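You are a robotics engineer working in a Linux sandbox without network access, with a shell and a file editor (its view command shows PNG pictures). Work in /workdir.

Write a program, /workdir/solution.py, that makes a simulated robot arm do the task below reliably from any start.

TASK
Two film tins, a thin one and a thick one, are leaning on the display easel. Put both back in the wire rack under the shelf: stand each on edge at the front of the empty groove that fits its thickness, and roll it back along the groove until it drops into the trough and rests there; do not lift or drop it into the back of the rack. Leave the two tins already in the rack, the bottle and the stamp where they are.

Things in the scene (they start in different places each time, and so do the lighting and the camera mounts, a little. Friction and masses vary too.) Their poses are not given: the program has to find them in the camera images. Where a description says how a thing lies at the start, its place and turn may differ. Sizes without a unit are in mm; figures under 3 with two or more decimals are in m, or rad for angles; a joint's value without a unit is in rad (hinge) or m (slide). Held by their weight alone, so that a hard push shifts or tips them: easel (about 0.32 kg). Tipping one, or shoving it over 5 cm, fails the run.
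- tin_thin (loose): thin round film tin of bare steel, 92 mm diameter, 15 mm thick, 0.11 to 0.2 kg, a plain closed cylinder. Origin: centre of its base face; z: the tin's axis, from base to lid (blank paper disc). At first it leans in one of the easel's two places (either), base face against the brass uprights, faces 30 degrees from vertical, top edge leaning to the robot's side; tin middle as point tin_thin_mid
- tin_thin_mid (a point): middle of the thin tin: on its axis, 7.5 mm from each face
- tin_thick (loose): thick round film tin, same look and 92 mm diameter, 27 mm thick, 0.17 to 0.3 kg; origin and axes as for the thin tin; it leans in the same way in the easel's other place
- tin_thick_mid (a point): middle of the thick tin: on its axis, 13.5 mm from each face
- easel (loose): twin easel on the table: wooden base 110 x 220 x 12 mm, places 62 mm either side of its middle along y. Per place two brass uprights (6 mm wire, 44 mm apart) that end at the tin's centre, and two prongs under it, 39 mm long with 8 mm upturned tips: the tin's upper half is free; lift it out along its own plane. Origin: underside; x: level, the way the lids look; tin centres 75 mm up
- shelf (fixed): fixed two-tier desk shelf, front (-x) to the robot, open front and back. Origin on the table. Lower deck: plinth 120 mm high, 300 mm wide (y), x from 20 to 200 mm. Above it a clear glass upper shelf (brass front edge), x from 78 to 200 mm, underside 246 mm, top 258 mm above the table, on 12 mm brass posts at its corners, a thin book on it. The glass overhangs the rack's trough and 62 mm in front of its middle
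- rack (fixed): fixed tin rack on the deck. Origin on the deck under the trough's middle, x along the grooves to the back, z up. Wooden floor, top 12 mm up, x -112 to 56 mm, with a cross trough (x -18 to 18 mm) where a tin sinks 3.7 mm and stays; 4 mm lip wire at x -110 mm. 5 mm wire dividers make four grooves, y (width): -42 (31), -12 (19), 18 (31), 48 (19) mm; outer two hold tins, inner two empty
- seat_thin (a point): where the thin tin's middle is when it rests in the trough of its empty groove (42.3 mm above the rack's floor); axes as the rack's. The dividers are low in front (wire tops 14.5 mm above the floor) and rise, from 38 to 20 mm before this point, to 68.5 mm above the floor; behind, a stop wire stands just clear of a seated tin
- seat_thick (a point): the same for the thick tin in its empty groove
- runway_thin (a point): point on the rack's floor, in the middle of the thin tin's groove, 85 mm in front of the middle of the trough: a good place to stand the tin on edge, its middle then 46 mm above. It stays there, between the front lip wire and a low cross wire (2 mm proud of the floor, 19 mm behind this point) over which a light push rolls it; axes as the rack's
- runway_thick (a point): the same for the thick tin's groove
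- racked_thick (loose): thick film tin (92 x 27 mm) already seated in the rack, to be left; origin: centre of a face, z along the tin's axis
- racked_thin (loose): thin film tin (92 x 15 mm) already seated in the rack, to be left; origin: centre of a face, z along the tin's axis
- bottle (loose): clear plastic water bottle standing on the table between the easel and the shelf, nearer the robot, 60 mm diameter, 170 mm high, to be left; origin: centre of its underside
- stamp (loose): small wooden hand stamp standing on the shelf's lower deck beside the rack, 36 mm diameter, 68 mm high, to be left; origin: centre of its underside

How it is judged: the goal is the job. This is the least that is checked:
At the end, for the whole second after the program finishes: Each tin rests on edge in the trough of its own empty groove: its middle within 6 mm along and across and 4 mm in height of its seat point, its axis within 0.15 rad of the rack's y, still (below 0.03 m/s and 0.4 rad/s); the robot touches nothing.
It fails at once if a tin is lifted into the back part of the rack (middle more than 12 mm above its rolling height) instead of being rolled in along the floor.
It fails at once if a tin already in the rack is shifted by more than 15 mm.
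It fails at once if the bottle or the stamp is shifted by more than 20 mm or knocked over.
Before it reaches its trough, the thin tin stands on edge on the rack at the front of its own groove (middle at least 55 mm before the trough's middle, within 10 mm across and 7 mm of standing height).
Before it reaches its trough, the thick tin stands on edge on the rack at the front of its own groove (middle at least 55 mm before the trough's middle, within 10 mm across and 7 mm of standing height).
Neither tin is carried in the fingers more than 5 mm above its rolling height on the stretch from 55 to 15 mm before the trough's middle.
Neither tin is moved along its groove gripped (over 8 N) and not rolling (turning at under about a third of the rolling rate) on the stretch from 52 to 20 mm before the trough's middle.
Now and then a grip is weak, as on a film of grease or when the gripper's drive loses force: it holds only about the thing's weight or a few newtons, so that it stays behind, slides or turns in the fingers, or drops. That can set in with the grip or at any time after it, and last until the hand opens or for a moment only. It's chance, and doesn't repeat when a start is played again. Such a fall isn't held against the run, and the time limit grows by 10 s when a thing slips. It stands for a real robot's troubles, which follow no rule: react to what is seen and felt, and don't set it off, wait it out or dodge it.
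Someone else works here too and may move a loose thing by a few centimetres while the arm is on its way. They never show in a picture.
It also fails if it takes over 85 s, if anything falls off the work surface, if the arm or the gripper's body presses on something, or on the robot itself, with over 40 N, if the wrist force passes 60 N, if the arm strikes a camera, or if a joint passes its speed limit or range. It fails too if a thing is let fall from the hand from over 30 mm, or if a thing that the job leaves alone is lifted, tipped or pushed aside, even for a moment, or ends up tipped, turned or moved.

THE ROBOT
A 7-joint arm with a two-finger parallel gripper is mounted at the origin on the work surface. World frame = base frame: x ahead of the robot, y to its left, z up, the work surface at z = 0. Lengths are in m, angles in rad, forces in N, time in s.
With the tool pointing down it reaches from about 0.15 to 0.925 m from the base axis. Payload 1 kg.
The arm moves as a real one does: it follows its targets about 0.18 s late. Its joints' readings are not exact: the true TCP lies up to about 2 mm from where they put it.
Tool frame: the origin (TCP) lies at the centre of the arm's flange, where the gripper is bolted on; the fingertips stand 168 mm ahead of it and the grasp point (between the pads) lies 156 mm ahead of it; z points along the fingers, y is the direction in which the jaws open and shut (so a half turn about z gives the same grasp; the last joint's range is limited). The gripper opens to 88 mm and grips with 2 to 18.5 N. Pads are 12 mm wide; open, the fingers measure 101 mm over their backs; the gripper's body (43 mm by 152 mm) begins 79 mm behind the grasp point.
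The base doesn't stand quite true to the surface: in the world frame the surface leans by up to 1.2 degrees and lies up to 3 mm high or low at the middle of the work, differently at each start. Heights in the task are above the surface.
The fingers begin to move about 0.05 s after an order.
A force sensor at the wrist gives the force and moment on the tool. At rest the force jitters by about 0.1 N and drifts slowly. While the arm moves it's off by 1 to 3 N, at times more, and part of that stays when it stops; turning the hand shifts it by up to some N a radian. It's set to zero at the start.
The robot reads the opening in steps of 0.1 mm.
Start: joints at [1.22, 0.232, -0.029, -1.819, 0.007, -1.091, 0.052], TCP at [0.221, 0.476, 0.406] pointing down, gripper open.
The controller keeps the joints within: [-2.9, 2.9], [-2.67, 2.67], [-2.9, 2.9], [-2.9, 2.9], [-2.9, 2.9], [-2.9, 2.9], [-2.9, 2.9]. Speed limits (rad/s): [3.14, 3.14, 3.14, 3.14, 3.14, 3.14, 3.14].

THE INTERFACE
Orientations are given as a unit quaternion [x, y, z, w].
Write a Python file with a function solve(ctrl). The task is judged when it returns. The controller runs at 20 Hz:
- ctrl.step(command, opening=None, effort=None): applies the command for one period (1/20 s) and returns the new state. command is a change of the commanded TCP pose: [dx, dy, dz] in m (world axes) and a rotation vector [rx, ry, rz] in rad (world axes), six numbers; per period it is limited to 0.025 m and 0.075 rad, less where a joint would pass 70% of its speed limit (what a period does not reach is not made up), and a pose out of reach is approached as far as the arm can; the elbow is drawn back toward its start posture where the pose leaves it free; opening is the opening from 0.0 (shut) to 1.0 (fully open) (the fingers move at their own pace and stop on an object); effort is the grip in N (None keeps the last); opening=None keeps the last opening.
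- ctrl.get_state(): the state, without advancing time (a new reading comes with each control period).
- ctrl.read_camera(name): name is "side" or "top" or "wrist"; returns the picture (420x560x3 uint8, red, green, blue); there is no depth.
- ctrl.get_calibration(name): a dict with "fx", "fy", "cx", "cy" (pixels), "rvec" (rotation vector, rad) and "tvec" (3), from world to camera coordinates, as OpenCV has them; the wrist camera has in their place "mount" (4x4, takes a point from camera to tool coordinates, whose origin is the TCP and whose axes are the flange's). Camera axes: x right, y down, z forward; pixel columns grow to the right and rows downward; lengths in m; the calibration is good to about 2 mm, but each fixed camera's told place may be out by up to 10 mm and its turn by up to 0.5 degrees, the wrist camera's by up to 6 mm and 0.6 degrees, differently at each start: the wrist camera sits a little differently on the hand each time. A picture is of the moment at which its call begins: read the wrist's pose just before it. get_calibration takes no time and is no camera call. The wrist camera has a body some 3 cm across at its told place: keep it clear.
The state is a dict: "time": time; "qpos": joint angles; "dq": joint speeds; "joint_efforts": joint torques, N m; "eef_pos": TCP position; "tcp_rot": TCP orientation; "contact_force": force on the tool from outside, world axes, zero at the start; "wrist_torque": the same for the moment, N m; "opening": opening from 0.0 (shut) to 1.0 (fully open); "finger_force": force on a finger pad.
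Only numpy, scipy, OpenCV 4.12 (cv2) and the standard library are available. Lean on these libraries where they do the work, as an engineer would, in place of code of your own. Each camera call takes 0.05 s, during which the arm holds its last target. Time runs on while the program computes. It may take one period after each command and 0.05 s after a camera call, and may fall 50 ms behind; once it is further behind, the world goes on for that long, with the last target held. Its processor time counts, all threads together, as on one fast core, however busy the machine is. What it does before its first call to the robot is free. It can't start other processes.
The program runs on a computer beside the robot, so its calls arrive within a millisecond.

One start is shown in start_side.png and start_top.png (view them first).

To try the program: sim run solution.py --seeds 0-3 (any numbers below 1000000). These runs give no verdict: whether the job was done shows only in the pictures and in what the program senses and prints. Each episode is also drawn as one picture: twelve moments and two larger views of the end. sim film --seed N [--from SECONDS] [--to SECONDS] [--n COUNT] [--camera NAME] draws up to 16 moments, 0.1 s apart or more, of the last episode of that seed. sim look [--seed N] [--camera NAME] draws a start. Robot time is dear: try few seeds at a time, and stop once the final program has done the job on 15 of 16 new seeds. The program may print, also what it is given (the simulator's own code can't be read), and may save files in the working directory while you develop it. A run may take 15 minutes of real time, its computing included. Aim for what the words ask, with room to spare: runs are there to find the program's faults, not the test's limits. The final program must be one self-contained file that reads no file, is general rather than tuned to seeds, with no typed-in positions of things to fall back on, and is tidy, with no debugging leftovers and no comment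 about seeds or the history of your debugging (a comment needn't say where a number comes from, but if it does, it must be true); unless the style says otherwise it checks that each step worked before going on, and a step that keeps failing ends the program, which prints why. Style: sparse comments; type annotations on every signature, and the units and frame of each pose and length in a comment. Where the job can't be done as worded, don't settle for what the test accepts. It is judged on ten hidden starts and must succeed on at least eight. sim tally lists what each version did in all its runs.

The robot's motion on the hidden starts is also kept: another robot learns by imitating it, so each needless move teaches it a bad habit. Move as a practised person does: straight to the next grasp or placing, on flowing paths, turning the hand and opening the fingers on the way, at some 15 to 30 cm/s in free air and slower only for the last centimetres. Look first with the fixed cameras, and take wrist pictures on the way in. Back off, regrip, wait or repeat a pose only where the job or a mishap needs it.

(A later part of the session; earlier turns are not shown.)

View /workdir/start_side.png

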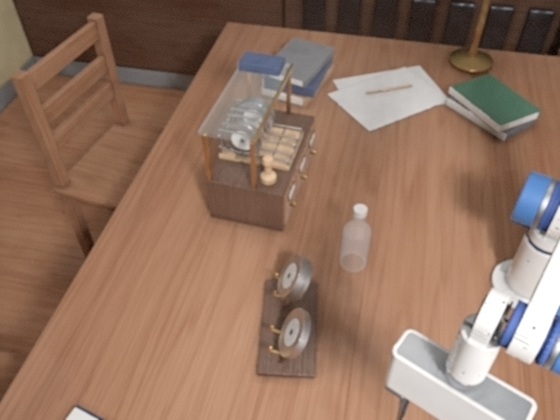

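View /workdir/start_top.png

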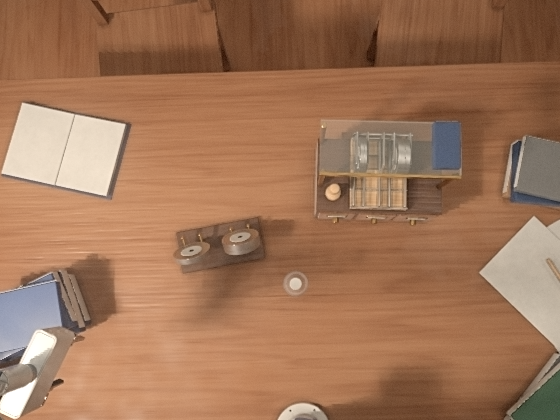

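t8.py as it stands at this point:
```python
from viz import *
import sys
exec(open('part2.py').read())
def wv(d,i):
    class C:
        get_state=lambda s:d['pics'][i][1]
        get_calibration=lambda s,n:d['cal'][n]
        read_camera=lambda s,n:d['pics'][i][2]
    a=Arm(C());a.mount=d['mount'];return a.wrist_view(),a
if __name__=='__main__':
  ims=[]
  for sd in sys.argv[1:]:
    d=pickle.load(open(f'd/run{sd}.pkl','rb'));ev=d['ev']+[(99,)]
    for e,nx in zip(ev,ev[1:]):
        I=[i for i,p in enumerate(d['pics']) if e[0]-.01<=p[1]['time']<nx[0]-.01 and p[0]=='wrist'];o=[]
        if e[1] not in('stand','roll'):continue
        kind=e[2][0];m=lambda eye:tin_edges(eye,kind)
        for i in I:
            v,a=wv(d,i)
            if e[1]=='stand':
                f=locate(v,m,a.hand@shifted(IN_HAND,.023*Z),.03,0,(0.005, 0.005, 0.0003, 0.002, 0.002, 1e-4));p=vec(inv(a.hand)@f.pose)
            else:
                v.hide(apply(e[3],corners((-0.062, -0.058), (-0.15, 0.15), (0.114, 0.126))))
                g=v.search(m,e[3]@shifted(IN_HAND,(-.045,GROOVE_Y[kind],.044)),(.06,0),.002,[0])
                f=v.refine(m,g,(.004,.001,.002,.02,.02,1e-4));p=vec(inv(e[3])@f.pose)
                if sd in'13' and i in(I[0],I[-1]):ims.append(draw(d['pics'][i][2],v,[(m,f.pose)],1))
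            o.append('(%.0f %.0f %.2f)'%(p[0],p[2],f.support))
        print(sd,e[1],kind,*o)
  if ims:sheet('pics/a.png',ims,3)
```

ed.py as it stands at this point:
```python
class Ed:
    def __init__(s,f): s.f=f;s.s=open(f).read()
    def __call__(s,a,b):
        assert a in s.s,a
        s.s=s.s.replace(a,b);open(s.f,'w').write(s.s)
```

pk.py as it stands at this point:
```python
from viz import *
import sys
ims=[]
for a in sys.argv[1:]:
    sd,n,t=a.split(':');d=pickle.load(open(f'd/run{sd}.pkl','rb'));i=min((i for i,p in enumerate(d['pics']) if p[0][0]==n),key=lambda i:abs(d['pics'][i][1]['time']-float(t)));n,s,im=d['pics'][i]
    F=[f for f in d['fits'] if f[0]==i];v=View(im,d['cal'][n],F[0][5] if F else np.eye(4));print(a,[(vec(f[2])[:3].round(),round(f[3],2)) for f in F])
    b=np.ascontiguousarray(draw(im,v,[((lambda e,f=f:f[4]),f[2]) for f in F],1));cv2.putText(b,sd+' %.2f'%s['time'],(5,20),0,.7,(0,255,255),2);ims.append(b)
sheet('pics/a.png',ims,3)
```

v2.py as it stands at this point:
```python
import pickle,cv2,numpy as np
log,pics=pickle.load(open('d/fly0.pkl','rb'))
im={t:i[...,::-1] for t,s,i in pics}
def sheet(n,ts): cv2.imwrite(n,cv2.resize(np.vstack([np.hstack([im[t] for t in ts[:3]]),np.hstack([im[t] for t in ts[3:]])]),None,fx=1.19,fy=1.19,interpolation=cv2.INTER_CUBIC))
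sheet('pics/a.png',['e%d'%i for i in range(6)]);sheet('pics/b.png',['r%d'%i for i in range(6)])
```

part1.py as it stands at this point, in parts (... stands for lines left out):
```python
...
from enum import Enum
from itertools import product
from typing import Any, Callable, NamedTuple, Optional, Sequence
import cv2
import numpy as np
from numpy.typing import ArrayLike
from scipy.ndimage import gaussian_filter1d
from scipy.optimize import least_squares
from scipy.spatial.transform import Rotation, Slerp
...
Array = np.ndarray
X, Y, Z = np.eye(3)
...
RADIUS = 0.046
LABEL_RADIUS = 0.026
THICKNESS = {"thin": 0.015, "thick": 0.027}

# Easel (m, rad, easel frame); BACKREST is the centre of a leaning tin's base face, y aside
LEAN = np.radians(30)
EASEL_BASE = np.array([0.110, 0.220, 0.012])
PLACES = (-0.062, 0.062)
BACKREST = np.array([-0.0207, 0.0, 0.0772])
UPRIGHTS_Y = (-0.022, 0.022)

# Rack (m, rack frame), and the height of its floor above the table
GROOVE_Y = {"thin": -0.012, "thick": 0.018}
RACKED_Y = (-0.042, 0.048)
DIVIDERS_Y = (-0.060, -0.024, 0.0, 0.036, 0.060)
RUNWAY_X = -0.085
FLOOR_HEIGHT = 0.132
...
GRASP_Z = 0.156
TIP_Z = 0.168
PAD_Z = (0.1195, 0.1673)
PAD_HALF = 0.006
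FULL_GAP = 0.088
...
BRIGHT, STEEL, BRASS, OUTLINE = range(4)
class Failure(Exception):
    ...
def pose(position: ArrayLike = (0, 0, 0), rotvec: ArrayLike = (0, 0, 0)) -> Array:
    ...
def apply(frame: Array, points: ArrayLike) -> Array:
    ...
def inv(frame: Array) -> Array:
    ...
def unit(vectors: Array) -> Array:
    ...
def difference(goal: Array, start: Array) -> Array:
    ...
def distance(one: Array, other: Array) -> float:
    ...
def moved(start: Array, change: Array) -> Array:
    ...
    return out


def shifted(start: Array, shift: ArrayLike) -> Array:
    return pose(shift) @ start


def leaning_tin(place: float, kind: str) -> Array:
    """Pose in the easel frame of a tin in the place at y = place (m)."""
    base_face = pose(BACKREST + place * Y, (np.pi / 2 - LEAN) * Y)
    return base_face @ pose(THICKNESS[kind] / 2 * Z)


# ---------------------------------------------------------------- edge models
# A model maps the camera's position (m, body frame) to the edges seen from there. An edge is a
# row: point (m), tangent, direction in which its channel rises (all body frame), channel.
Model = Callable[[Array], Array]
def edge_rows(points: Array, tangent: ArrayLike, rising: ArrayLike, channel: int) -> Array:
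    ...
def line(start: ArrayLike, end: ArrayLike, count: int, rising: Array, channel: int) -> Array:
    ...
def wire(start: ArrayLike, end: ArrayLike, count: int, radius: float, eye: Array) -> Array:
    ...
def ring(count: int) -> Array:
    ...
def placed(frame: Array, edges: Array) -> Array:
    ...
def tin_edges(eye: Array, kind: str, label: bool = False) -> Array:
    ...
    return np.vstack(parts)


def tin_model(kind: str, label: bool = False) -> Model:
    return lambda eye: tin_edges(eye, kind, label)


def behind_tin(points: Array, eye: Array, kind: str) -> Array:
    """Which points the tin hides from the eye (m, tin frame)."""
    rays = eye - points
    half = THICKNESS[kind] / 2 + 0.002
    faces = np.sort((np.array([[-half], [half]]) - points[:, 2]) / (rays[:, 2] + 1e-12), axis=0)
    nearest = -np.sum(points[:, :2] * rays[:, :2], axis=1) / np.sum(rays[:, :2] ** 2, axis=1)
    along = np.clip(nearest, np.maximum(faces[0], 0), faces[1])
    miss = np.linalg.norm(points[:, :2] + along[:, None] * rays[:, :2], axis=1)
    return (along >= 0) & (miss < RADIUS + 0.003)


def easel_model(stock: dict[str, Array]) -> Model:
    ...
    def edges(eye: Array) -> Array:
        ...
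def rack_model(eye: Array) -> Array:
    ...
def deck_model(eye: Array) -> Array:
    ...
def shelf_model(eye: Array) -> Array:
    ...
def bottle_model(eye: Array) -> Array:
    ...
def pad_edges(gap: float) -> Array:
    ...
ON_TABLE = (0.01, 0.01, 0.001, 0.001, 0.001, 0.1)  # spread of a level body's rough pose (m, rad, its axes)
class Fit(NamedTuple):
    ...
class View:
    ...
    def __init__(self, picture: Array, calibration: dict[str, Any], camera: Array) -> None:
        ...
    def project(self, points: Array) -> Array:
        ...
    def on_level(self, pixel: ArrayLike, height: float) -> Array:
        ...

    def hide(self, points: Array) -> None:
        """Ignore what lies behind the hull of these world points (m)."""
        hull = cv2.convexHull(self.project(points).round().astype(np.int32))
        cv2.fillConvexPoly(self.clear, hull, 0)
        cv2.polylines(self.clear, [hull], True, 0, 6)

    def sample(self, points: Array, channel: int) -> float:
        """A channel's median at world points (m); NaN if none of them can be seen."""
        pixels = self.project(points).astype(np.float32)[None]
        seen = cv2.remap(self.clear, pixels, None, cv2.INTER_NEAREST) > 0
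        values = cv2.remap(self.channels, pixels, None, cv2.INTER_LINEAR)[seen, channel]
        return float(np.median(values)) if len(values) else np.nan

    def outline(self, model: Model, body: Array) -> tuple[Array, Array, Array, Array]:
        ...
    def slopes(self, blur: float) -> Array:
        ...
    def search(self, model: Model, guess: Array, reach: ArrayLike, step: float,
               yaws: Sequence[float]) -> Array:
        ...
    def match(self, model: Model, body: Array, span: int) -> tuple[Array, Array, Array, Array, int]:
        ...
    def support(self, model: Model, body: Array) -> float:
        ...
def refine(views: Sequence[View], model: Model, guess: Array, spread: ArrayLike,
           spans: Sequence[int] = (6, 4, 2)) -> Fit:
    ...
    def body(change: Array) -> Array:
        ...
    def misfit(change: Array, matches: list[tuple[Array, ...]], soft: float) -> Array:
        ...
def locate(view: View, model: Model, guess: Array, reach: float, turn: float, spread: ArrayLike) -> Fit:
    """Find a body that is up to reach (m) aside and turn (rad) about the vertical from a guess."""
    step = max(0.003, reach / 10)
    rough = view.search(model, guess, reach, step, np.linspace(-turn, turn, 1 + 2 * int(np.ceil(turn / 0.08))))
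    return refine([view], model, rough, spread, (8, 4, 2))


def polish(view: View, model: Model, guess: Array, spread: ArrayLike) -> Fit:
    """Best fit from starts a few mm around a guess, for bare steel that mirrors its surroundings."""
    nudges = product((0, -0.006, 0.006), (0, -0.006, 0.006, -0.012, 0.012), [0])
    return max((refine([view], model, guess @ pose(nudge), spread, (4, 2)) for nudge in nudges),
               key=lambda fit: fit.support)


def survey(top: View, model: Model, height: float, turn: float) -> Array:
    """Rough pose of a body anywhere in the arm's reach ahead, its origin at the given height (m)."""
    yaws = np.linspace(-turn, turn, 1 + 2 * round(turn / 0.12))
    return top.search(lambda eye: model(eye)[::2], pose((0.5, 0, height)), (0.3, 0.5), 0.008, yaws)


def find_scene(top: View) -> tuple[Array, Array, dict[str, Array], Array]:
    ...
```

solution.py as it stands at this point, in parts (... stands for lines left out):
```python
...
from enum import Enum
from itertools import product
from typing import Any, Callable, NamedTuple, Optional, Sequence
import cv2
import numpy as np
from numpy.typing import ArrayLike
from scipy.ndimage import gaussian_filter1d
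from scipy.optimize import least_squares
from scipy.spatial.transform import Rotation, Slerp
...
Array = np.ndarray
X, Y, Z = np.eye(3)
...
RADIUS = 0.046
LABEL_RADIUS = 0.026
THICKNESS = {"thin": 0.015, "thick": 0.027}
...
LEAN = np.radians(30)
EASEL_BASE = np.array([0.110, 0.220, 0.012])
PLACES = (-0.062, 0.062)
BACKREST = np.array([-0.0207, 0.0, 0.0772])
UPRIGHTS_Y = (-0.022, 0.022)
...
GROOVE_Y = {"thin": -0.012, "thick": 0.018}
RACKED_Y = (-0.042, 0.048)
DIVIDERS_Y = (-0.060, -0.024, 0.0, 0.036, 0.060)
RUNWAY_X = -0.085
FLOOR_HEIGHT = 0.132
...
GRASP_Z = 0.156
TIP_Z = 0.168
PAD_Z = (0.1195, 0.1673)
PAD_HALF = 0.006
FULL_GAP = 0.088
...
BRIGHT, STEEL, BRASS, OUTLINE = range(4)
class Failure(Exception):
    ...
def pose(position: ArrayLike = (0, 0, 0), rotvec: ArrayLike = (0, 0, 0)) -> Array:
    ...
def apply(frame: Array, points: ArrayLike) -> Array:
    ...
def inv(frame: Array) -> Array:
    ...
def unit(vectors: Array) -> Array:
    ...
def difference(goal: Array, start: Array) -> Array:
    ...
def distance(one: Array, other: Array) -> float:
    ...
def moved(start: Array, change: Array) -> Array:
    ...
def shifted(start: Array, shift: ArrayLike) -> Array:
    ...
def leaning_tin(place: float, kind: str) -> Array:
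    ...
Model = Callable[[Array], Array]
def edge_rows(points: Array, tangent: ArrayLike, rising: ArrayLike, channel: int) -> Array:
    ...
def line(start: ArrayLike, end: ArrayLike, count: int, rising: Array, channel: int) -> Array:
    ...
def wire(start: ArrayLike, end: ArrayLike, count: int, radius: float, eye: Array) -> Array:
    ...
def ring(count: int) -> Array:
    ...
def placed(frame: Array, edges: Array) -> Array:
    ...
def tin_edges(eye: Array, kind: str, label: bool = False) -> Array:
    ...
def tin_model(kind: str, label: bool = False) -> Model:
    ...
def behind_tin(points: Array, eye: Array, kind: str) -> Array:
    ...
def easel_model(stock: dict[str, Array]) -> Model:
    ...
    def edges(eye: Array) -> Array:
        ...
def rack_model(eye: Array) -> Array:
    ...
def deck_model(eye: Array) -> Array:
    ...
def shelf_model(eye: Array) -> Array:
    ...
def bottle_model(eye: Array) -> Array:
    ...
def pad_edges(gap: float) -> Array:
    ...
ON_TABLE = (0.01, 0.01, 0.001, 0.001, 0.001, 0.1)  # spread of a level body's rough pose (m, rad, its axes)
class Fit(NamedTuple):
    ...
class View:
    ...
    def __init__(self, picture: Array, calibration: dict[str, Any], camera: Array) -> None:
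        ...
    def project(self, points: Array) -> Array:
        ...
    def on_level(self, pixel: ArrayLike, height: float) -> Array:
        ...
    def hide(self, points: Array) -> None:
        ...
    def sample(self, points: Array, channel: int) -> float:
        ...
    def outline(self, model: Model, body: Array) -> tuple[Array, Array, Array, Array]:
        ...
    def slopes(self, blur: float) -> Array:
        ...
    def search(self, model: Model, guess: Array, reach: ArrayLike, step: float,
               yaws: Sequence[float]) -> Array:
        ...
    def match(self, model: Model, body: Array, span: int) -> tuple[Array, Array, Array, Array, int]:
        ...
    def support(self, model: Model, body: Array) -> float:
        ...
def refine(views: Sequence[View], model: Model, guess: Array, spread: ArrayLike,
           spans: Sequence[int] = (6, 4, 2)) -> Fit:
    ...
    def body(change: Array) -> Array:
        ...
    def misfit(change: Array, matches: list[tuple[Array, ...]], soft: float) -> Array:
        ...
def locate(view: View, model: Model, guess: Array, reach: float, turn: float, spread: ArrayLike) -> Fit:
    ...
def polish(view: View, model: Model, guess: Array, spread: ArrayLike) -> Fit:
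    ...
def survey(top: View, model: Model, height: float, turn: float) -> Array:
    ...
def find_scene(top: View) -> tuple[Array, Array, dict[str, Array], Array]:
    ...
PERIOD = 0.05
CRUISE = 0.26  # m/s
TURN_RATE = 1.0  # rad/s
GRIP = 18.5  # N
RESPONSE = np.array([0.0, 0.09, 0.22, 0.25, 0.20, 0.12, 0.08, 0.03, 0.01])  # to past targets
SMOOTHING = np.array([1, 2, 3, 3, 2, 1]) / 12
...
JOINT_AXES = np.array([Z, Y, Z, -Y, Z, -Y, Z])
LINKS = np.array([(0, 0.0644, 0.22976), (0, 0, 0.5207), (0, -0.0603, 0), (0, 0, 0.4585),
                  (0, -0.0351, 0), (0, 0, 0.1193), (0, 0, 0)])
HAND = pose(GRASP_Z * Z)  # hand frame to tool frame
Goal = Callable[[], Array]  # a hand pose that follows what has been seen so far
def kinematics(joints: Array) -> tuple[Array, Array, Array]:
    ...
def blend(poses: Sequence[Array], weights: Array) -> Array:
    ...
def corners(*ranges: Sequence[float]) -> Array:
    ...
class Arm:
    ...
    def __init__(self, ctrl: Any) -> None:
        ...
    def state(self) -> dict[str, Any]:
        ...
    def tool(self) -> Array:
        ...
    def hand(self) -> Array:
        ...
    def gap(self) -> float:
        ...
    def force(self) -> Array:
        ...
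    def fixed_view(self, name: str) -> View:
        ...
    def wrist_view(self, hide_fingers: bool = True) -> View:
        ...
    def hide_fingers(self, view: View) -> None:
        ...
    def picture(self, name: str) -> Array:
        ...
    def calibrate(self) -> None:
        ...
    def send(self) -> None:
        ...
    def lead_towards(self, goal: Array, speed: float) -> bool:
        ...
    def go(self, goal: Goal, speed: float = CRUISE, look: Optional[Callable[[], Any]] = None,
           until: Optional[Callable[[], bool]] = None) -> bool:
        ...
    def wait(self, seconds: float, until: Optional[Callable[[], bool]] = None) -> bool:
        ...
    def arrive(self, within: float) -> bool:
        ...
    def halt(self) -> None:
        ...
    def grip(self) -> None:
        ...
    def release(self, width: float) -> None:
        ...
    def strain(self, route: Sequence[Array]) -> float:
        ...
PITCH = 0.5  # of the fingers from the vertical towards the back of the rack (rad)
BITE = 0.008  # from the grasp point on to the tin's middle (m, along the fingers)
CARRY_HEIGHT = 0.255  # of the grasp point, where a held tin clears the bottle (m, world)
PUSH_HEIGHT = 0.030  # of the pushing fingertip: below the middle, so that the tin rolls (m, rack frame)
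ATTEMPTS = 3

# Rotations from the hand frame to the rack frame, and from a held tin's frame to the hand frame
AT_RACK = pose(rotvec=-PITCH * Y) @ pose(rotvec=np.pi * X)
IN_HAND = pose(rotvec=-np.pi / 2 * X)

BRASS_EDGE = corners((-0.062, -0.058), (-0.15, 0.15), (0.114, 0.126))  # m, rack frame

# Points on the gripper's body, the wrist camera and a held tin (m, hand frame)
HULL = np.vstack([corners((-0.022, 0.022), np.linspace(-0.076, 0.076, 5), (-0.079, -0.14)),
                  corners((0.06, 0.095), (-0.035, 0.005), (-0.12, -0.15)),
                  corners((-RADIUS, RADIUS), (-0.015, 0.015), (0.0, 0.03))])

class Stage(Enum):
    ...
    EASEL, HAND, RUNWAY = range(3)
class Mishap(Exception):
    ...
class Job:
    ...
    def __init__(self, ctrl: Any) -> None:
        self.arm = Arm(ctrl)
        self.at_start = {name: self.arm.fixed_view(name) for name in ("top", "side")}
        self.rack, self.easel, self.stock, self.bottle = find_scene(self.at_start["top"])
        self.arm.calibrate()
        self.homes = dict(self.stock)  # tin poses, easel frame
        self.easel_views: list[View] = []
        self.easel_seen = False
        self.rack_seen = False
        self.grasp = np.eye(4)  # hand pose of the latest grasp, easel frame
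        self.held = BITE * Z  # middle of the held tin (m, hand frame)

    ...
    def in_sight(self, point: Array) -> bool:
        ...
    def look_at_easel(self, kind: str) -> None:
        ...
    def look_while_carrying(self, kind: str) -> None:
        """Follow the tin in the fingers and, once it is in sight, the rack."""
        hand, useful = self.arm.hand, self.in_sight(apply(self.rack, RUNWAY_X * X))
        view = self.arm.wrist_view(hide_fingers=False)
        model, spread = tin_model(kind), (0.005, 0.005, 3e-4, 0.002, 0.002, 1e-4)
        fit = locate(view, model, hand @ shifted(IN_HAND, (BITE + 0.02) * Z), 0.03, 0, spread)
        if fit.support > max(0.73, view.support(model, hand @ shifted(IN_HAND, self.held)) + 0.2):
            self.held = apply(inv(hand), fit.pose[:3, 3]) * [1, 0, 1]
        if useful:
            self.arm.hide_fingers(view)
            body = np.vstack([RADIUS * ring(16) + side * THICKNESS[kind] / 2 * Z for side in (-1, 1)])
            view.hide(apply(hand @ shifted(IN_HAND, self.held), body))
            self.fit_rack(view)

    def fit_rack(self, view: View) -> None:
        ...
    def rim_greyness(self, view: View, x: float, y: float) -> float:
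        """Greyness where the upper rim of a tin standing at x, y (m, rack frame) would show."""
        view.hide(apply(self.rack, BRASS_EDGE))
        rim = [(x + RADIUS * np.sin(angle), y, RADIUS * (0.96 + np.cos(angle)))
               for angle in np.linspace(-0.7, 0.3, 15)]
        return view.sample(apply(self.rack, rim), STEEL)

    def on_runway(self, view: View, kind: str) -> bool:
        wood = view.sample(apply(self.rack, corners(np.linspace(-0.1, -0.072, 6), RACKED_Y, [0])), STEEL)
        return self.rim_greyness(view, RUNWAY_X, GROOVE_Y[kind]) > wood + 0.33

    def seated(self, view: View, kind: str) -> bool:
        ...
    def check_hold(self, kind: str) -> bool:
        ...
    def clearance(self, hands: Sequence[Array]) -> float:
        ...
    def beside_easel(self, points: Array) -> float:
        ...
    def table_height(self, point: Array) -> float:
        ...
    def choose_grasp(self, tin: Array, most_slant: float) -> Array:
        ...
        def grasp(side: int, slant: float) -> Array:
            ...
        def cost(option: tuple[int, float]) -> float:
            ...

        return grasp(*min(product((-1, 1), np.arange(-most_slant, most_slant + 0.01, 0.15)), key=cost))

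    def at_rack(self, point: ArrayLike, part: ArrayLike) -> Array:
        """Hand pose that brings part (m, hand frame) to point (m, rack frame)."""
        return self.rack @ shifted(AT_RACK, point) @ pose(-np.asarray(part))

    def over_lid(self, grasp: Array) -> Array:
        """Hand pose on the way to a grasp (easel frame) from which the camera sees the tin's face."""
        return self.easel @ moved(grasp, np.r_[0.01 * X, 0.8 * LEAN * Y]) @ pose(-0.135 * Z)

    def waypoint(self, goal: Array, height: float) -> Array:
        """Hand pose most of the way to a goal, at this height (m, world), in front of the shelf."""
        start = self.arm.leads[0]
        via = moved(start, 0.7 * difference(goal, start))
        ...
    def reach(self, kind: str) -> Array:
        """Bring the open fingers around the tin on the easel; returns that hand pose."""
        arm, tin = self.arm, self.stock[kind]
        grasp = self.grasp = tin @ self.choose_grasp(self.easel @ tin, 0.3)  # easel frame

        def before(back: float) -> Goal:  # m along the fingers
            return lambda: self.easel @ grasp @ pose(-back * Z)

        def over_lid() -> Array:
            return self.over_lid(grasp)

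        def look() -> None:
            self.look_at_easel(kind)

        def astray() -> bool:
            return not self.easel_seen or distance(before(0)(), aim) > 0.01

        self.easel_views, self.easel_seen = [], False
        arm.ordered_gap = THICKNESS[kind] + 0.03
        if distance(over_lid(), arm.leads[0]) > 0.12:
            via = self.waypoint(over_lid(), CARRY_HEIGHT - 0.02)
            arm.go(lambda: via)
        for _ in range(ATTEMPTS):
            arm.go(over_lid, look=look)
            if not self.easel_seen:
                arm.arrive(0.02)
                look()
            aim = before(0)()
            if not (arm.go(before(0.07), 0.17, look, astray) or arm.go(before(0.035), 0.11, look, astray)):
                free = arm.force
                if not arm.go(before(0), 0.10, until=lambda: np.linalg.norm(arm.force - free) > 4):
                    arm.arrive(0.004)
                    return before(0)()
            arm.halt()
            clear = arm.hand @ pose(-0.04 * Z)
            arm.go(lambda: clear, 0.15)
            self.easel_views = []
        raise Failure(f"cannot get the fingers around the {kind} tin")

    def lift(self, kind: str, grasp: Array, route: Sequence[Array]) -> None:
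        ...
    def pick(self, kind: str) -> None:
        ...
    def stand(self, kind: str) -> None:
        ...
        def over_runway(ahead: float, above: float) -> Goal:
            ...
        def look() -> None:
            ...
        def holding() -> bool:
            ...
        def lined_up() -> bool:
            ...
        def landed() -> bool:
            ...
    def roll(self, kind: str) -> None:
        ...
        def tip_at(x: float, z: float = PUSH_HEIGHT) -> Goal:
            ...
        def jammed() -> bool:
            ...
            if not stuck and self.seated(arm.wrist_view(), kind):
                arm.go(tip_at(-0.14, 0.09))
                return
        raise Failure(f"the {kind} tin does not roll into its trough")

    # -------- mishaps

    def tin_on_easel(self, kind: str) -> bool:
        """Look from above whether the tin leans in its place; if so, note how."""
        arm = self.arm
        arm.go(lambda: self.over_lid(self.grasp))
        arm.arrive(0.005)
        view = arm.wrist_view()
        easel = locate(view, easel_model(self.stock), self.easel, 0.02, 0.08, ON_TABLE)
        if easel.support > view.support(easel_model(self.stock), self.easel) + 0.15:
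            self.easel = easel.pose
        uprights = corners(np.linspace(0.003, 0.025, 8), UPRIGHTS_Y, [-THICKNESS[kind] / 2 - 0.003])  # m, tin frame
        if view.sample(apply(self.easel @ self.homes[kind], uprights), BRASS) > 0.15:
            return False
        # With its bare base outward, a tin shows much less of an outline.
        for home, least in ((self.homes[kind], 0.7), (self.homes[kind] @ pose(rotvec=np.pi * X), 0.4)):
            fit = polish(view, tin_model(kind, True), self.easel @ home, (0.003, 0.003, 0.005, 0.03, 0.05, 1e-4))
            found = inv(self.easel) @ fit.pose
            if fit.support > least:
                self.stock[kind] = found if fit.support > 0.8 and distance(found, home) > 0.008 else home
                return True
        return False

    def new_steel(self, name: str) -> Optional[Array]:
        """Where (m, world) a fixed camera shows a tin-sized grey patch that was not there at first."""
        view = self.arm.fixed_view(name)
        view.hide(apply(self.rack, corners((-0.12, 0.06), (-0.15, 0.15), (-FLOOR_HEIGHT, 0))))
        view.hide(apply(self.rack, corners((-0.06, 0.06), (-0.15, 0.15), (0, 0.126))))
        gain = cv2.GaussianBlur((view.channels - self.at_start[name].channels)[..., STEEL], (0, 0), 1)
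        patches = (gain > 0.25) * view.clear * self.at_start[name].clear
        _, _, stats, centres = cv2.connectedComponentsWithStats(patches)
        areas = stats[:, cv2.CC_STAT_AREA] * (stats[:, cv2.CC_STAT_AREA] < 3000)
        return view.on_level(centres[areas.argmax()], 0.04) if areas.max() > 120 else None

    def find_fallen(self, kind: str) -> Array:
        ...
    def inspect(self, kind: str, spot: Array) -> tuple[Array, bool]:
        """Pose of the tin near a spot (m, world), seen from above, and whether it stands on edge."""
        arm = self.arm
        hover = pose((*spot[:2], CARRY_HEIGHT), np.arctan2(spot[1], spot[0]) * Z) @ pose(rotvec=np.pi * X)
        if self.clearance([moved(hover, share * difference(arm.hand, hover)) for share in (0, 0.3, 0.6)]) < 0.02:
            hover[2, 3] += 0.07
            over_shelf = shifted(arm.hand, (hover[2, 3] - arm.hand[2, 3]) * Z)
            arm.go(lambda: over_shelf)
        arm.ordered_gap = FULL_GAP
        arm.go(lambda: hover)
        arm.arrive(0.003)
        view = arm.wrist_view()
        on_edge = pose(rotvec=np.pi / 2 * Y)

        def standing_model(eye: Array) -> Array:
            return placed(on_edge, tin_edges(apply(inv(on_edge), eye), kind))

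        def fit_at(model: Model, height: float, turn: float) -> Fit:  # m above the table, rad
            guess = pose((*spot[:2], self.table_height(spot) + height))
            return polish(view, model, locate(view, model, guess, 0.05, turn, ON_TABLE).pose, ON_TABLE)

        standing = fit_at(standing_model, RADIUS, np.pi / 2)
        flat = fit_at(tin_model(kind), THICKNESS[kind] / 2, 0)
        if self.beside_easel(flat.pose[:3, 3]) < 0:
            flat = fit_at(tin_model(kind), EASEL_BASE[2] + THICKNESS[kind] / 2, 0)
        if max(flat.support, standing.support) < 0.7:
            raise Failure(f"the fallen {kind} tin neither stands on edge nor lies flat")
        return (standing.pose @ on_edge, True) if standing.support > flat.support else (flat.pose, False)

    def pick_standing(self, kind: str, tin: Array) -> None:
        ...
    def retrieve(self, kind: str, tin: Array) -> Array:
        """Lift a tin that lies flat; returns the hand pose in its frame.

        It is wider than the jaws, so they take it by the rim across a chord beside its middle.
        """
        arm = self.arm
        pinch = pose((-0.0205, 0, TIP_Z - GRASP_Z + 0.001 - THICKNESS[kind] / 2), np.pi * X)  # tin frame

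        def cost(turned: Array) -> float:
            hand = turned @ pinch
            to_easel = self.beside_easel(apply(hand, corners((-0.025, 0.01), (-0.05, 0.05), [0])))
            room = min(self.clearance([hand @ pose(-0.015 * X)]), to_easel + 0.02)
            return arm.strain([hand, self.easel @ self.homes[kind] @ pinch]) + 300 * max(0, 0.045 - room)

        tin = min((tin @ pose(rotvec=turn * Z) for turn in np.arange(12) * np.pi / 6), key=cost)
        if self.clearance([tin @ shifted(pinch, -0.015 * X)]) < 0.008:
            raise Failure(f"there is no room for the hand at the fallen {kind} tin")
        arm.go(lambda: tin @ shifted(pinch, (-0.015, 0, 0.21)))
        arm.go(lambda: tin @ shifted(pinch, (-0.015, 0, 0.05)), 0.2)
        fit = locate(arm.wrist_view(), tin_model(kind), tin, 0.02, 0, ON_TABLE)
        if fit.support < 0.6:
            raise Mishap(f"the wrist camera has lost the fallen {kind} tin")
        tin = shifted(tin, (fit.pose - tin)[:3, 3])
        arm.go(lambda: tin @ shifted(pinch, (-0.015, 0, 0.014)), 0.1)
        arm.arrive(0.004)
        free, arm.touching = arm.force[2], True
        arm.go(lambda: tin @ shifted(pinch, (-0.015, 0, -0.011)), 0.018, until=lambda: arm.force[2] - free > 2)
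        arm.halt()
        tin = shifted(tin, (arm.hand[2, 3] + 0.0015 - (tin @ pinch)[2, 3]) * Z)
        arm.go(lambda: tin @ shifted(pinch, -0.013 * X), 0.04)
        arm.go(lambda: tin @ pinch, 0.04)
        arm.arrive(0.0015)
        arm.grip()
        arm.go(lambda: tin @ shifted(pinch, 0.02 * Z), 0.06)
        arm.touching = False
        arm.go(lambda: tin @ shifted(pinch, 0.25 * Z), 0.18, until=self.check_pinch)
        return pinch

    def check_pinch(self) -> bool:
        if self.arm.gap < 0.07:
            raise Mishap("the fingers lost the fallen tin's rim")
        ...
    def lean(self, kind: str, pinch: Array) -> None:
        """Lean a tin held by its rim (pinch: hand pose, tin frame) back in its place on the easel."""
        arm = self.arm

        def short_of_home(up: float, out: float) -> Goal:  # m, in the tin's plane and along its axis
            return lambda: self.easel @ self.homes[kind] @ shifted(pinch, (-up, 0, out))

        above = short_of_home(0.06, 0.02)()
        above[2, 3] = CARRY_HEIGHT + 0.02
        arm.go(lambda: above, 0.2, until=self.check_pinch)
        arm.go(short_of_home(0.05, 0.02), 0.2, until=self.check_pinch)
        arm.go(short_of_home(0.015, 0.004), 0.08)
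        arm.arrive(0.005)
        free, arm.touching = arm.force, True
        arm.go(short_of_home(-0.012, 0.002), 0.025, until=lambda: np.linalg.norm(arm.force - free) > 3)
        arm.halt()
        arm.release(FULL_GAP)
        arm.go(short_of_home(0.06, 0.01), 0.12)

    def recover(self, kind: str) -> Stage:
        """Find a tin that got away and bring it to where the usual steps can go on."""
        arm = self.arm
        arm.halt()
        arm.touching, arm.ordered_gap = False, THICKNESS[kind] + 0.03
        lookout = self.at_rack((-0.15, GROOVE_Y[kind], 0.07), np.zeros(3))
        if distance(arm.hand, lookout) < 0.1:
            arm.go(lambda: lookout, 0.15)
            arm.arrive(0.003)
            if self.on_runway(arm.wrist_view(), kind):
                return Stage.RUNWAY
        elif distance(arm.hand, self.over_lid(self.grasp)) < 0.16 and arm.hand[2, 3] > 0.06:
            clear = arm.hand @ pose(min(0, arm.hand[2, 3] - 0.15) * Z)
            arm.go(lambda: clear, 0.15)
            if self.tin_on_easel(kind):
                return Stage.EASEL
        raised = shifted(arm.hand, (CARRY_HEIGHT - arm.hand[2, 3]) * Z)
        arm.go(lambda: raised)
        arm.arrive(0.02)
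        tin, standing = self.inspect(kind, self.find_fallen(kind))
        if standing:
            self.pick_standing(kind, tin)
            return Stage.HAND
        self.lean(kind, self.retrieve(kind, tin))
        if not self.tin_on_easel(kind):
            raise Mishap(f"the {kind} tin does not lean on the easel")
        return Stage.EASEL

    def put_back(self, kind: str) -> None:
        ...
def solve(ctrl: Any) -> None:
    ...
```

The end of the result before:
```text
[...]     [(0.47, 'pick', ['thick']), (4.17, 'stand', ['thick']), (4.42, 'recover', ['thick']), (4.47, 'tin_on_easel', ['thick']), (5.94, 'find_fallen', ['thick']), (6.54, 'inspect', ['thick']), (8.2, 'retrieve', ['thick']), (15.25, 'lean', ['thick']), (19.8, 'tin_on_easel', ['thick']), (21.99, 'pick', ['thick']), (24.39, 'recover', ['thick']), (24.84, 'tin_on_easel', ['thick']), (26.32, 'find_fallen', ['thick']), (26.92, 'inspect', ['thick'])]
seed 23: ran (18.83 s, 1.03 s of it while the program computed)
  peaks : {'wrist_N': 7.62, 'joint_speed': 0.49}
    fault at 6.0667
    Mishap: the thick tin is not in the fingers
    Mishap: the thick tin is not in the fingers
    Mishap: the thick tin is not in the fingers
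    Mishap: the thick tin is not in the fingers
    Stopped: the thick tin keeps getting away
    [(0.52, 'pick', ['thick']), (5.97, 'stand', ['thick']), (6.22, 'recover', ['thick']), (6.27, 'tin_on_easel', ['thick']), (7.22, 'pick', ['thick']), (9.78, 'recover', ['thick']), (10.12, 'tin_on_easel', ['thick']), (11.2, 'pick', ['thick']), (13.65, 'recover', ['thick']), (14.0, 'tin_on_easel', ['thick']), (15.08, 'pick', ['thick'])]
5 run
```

```bash
cd /workdir; cat > t15.py <<'E'
from t8 import *
ims=[]
for sd in(17,19,21,22,23,16):
    d=pickle.load(open(f'd/run{sd}.pkl','rb'));ev=d['ev'];c=0
    for e in ev:
        if (e[1]=='tin_on_easel' or sd==16 and e[1]=='recover') and c<(3 if sd in(17,22) else 1):
            c+=1;i=min(i for i,p in enumerate(d['pics']) if p[1]['time']>e[0]);v,a=wv(d,i);k=e[2][0]
            h=min((e[4]@leaning_tin(p,k) for p in PLACES),key=lambda T:distance(T,a.hand))
            U=corners(np.linspace(0.003, 0.025, 8), UPRIGHTS_Y, [-THICKNESS[k] / 2 - 0.003]);u,w=v.project(h[:3,3]).astype(int)
            b=np.ascontiguousarray(draw(d['pics'][i][2],v,[(lambda e:edge_rows(U,X,Y,0),h),(easel_model({}),e[4]),(tin_model(k),h)],2,(u-100,w-100,u+100,w+100)));cv2.putText(b,f'{sd} {e[0]}',(5,20),0,.7,(0,255,255),2);ims.append(b)
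            G=apply(h,corners(np.arange(-.03,.03,.001),np.arange(-.03,.03,.001),[0]));px=v.project(G).astype(int);B=v.channels[px[:,1],px[:,0],BRASS];print(sd,e[0],np.percentile(B,[50,90,95]))
sheet('pics/b.png',ims,5)
E
python3 t15.py; python3 pk.py 17:w:25.5 17:w:27 17:w:29.5 22:w:22.5 22:w:28.5 19:w:8.5
```

View /workdir/pics/b.png

View /workdir/pics/a.png

```text
17 6.62 [-0.12  0.08  0.11]
17 22.11 [0.01 0.03 0.03]
19 4.79 [-0.2   0.09  0.11]
21 6.64 [-0.11  0.05  0.1 ]
22 4.47 [-0.16  0.12  0.14]
22 19.8 [0.11 0.12 0.12]
22 24.84 [-0.02  0.04  0.04]
23 6.27 [-0.09  0.08  0.12]
16 4.39 [0.03 0.05 0.05]
17:w:25.5 [(array([ 509., -267.,   -7.]), 0.74), (array([ 505., -268.,  -10.]), 0.57)]
17:w:27 [(array([ 510., -267.,   -8.]), 0.71), (array([ 507., -267.,  -13.]), 0.49)]
17:w:29.5 []
22:w:22.5 [(array([450., 256.,  -4.]), 0.79)]
22:w:28.5 [(array([468., 327.,  40.]), 0.48), (array([468., 326.,  40.]), 0.5), (array([471., 322.,  40.]), 0.5), (array([466., 330.,  40.]), 0.57), (array([474., 319.,  40.]), 0.39), (array([462., 340.,  40.]), 0.35), (array([463., 326.,  40.]), 0.41), (array([468., 321.,  40.]), 0.5), (array([463., 327.,  40.]), 0.41), (array([472., 314.,  40.]), 0.37), (array([458., 335.,  40.]), 0.37), (array([472., 330.,  40.]), 0.41), (array([479., 327.,  40.]), 0.43), (array([471., 334.,  40.]), 0.39), (array([483., 321.,  40.]), 0.33), (array([467., 342.,  40.]), 0.24), (array([450., 298.,   7.]), 0.59), (array([450., 298.,   7.]), 0.59), (array([450., 297.,   7.]), 0.57), (array([450., 300.,   8.]), 0.5), (array([450., 296.,   7.]), 0.52), (array([450., 315.,   7.]), 0.52), (array([449., 301.,   8.]), 0.48), (array([450., 296.,   7.]), 0.52), (array([446., 306.,   8.]), 0.46), (array([450., 295.,   7.]), 0.46), (array([443., 310.,   7.]), 0.48), (array([457., 299.,   8.]), 0.52), (array([456., 294.,   7.]), 0.37), (array([455., 308.,   7.]), 0.37), (array([458., 287.,   7.]), 0.28), (array([456., 311.,   8.]), 0.39), (array([451., 304.,  20.]),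 0.54), (array([451., 304.,  19.]), 0.59), (array([451., 301.,  19.]), 0.54), (array([450., 308.,  20.]), 0.46), (array([451., 300.,  20.]), 0.48), (array([448., 319.,  20.]), 0.63), (array([448., 307.,  19.]), 0.43), (array([447., 299.,  20.]), 0.22), (array([447., 311.,  20.]), 0.57), (array([449., 296.,  20.]), 0.39), (array([447., 318.,  20.]), 0.65), (array([458., 304.,  20.]), 0.52), (array([457., 303.,  20.]), 0.59), (array([455., 312.,  20.]), 0.37), (array([458., 291.,  20.]), 0.3), (array([457., 318.,  20.]), 0.54)]
19:w:8.5 [(array([462., 348.,  46.]), 0.57), (array([463., 349.,  46.]), 0.59), (array([462., 344.,  46.]), 0.61), (array([463., 352.,  46.]), 0.59), (array([460., 337.,  46.]), 0.52), (array([464., 360.,  46.]), 0.5), (array([456., 349.,  46.]), 0.3), (array([458., 342.,  46.]), 0.46), (array([457., 353.,  46.]), 0.37), (array([455., 338.,  46.]), 0.37), (array([459., 361.,  46.]), 0.33), (array([466., 347.,  46.]), 0.52), (array([465., 342.,  46.]), 0.52), (array([467., 352.,  46.]), 0.37), (array([465., 333.,  46.]), 0.46), (array([468., 362.,  46.]), 0.52), (array([430., 334.,  14.]), 0.39), (array([430., 333.,  14.]), 0.37), (array([428., 330.,  14.]), 0.28), (array([429., 340.,  14.]), 0.28), (array([431., 321.,  14.]), 0.22), (array([429., 347.,  14.]), 0.24), (array([423., 335.,  14.]), 0.28), (array([424., 328.,  14.]), 0.26), (array([421., 338.,  14.]), 0.28), (array([425., 322.,  14.]), 0.33), (array([423., 344.,  14.]), 0.3), (array([433., 336.,  14.]), 0.43), (array([434., 329.,  14.]), 0.3), (array([434., 339.,  14.]), 0.46), (array([433., 323.,  14.]), 0.28), (array([435., 344.,  13.]), 0.37)]
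```

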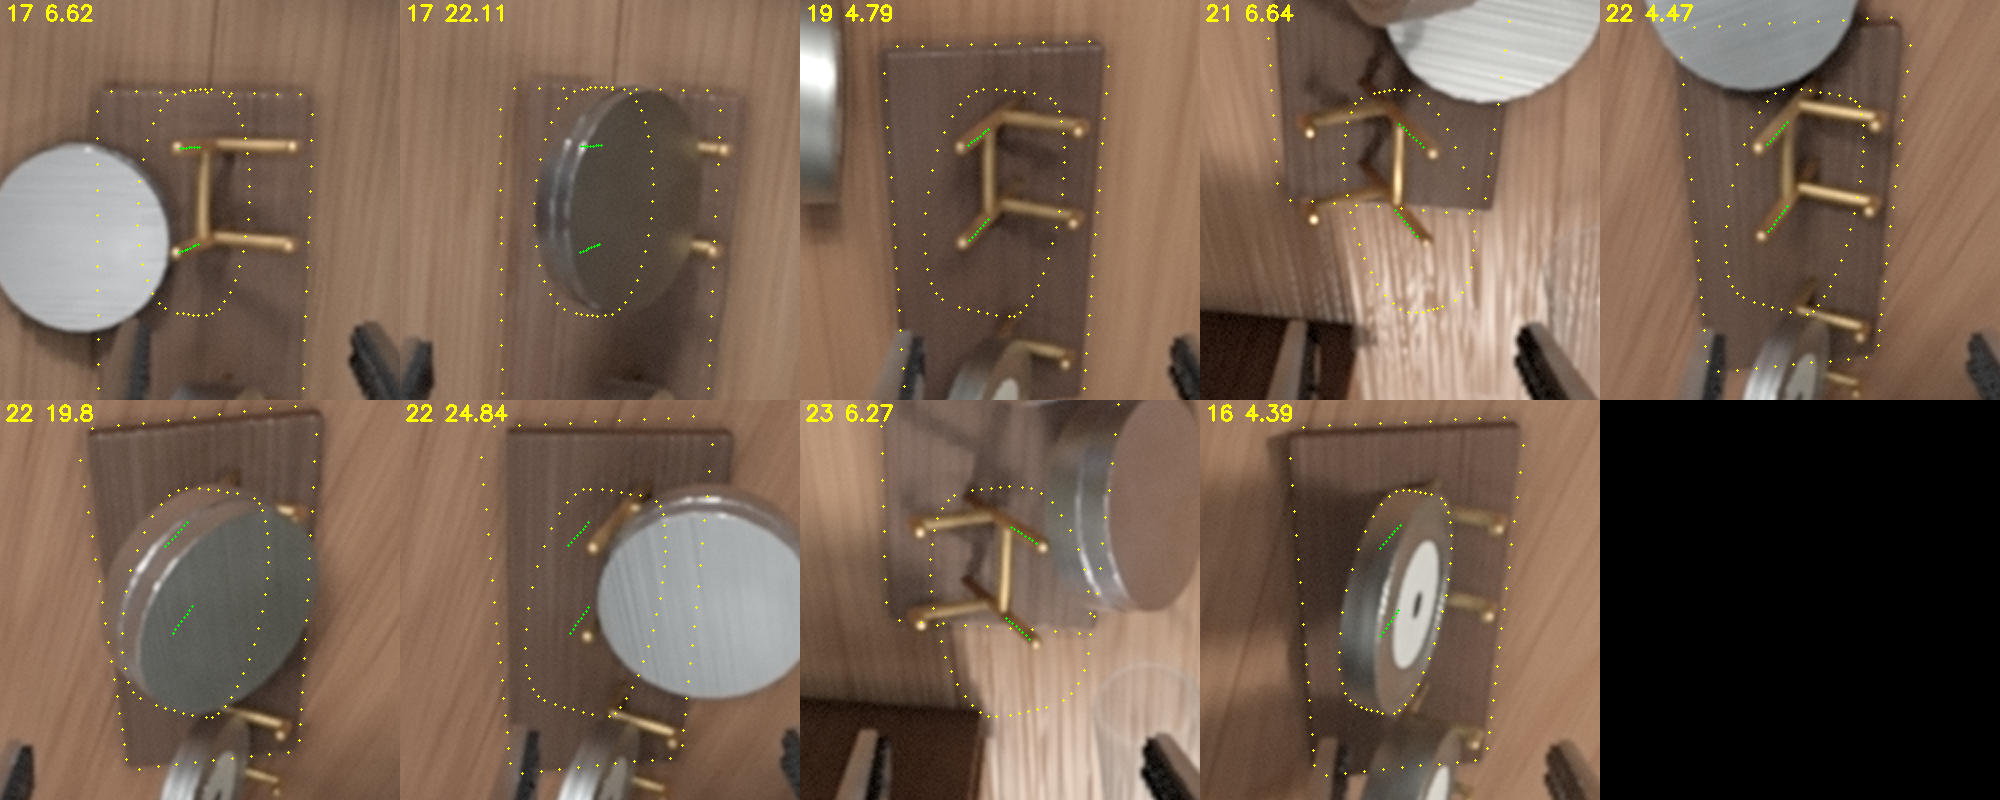

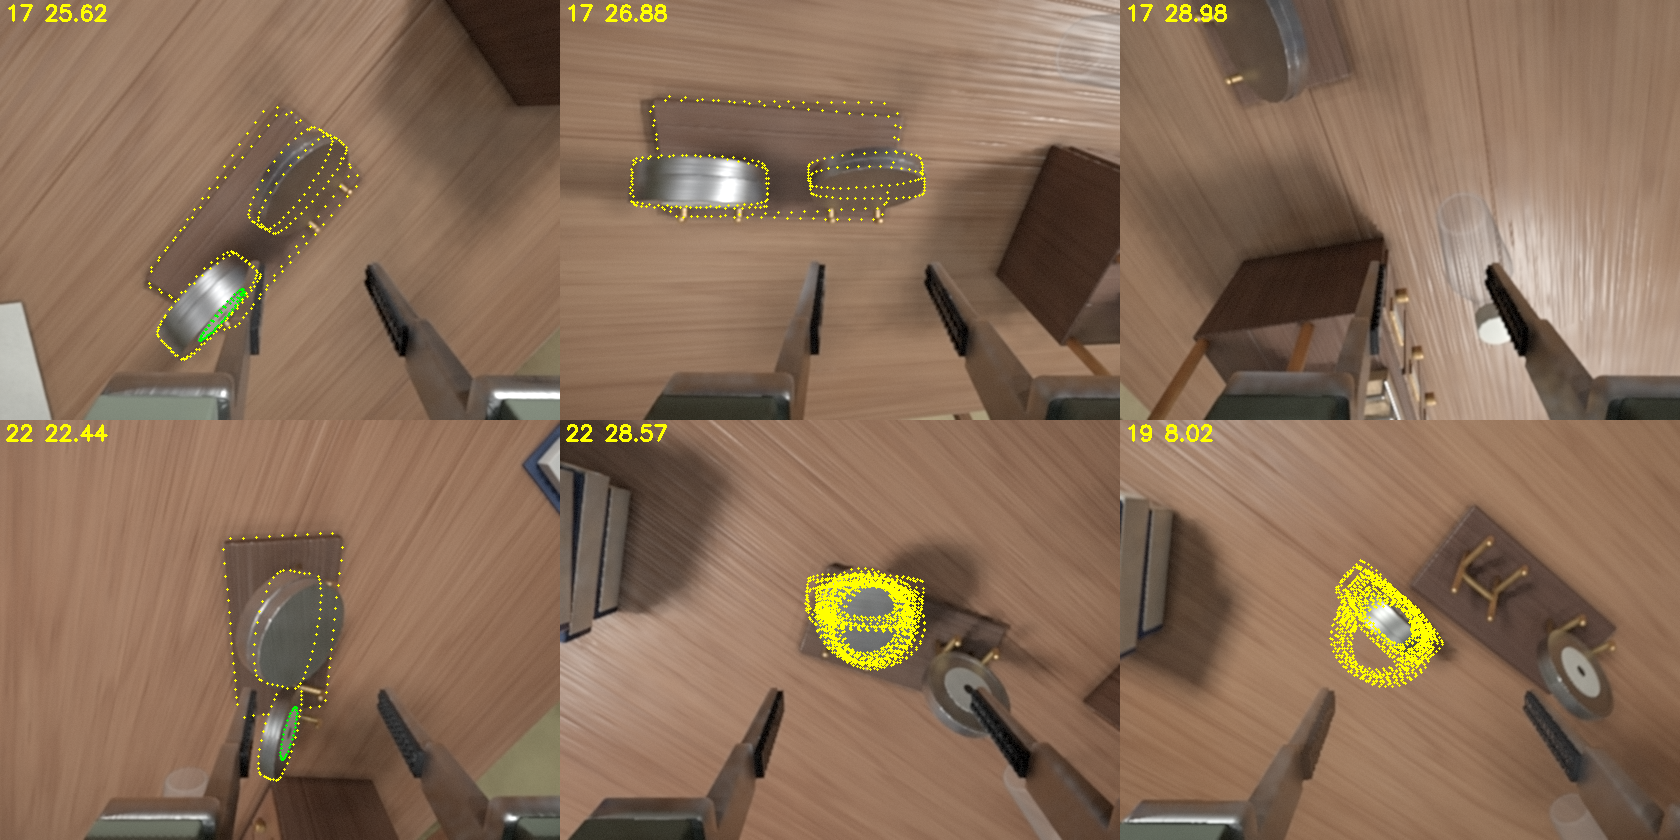

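```bash
cd /workdir; python3 - <<'E'
from ed import Ed
e=Ed('part1.py');s=e.s
e(s[s.index("def polish("):s.index("def survey(")],"")
e("UPRIGHTS_Y = (-0.022, 0.022)\n","")
e('''    def sample(self, points: Array, channel: int) -> float:
        """A channel's median at''','''    def greyness(self, points: Array, quantile: float = 0.5) -> float:
        """Greyness at''');e("[seen, channel]","[seen, STEEL]");e("np.median(values)","np.quantile(values, quantile)")
rep=Ed('part2.py')
rep("view.sample(apply(self.rack, rim), STEEL)","view.greyness(apply(self.rack, rim))")
rep("view.sample(apply(self.rack, corners(np.linspace(-0.1, -0.072, 6), RACKED_Y, [0])), STEEL)","view.greyness(apply(self.rack, corners(np.linspace(-0.1, -0.072, 6), RACKED_Y, [0])))")
s=rep.s
rep(s[s.index("        easel = locate(view, easel_model(self.stock)"):s.index("    def new_steel")],'''        self.refit_easel(view)
        home = self.homes[kind]
        face = np.vstack([radius * ring(60) for radius in (0.01, 0.02, 0.03)])  # m, tin frame
        if view.greyness(apply(self.easel @ home, face), 0.05) < -0.6:  # the brass behind it shows
            return False
        fit = locate(view, tin_model(kind, True), self.easel @ home, 0.009, 0, (0.003, 0.003, 0.005, 0.03, 0.1, 1e-4))
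        found = inv(self.easel) @ fit.pose
        if fit.support < 0.7:  # bare base outward
            self.stock[kind] = home @ TURNED_OVER
        else:
            self.stock[kind] = found if distance(found, home) > 0.005 else home
        return True

    def refit_easel(self, view: View) -> None:
        """A falling tin may have nudged the easel."""
        model = easel_model(self.stock)
        fit = locate(view, model, self.easel, 0.024, 0.16, ON_TABLE)
        if fit.support > max(0.6, view.support(model, self.easel)):
            self.easel = fit.pose

''')
rep("return polish(view, model, locate(view, model, guess, 0.05, turn, ON_TABLE).pose, ON_TABLE)","return locate(view, model, guess, 0.05, turn, ON_TABLE)")
rep("max(flat.support, standing.support) < 0.7:","flat.support < 0.7 and standing.support < max(0.55, flat.support + 0.1):")
rep("""until=self.check_pinch)
        return pinch""","""until=self.check_pinch)
        held = arm.hand @ inv(pinch)
        view = arm.wrist_view()
        view.hide(apply(held, tin_hull(kind)))
        self.refit_easel(view)
        return pinch""")
rep("""            body = np.vstack([RADIUS * ring(16) + side * THICKNESS[kind] / 2 * Z for side in (-1, 1)])
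            view.hide(apply(hand @ shifted(IN_HAND, self.held), body))""","""            view.hide(apply(hand @ shifted(IN_HAND, self.held), tin_hull(kind)))""")
e("def behind_tin",'''def tin_hull(kind: str) -> Array:
    """Points around both faces (m, tin frame)."""
    return np.vstack([RADIUS * ring(24) + side * THICKNESS[kind] / 2 * Z for side in (-1, 1)])


def behind_tin''')
rep("IN_HAND = pose(rotvec=-np.pi / 2 * X)\n","IN_HAND = pose(rotvec=-np.pi / 2 * X)\nTURNED_OVER = pose(rotvec=np.pi * X)  # swaps a tin's faces (tin frame)\n")
rep("""        grasp = self.grasp = tin @ self.choose_grasp(self.easel @ tin, 0.3)  # easel frame
""","""        if tin[0, 2] < 0:
            tin = tin @ TURNED_OVER
        if kind not in self.grasps:
            self.grasps[kind] = self.choose_grasp(self.easel @ tin, 0.3)
        grasp = tin @ self.grasps[kind]  # easel frame
""")
rep("self.grasp = np.eye(4)  # hand pose of the latest grasp, easel frame","self.grasps: dict[str, Array] = {}  # hand poses, tin frame")
rep("self.over_lid(self.grasp)","self.over_lid(kind)");rep("self.over_lid(grasp)","self.over_lid(kind)")
rep('''grasp: Array) -> Array:
        """Hand pose on the way to a grasp (easel frame) from which the camera sees the tin's face."""
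''','''kind: str) -> Array:
        """Hand pose on the way to a leaning tin from which the camera sees its face."""
        grasp = self.homes[kind] @ self.grasps[kind]  # easel frame
''')
rep("short_of_home(-0.012, 0.002)","short_of_home(-0.012, 0.001)")
e=Ed('t15.py');e("UPRIGHTS_Y","(-.022,.022)");e("np.percentile(B,[50,90,95])","v.greyness(apply(h,np.vstack([radius * ring(60) for radius in (0.01, 0.02, 0.03)])),.05)")
E
python3 t15.py
```

```text
17 6.62 -0.996923565864563
17 22.11 -0.4111599922180176
19 4.79 -1.0512362718582153
21 6.64 -1.2640550136566162
22 4.47 -1.169815182685852
22 19.8 -0.12713898718357086
22 24.84 -0.7623807787895203
23 6.27 -1.160759687423706
16 4.39 -0.5216044783592224
```

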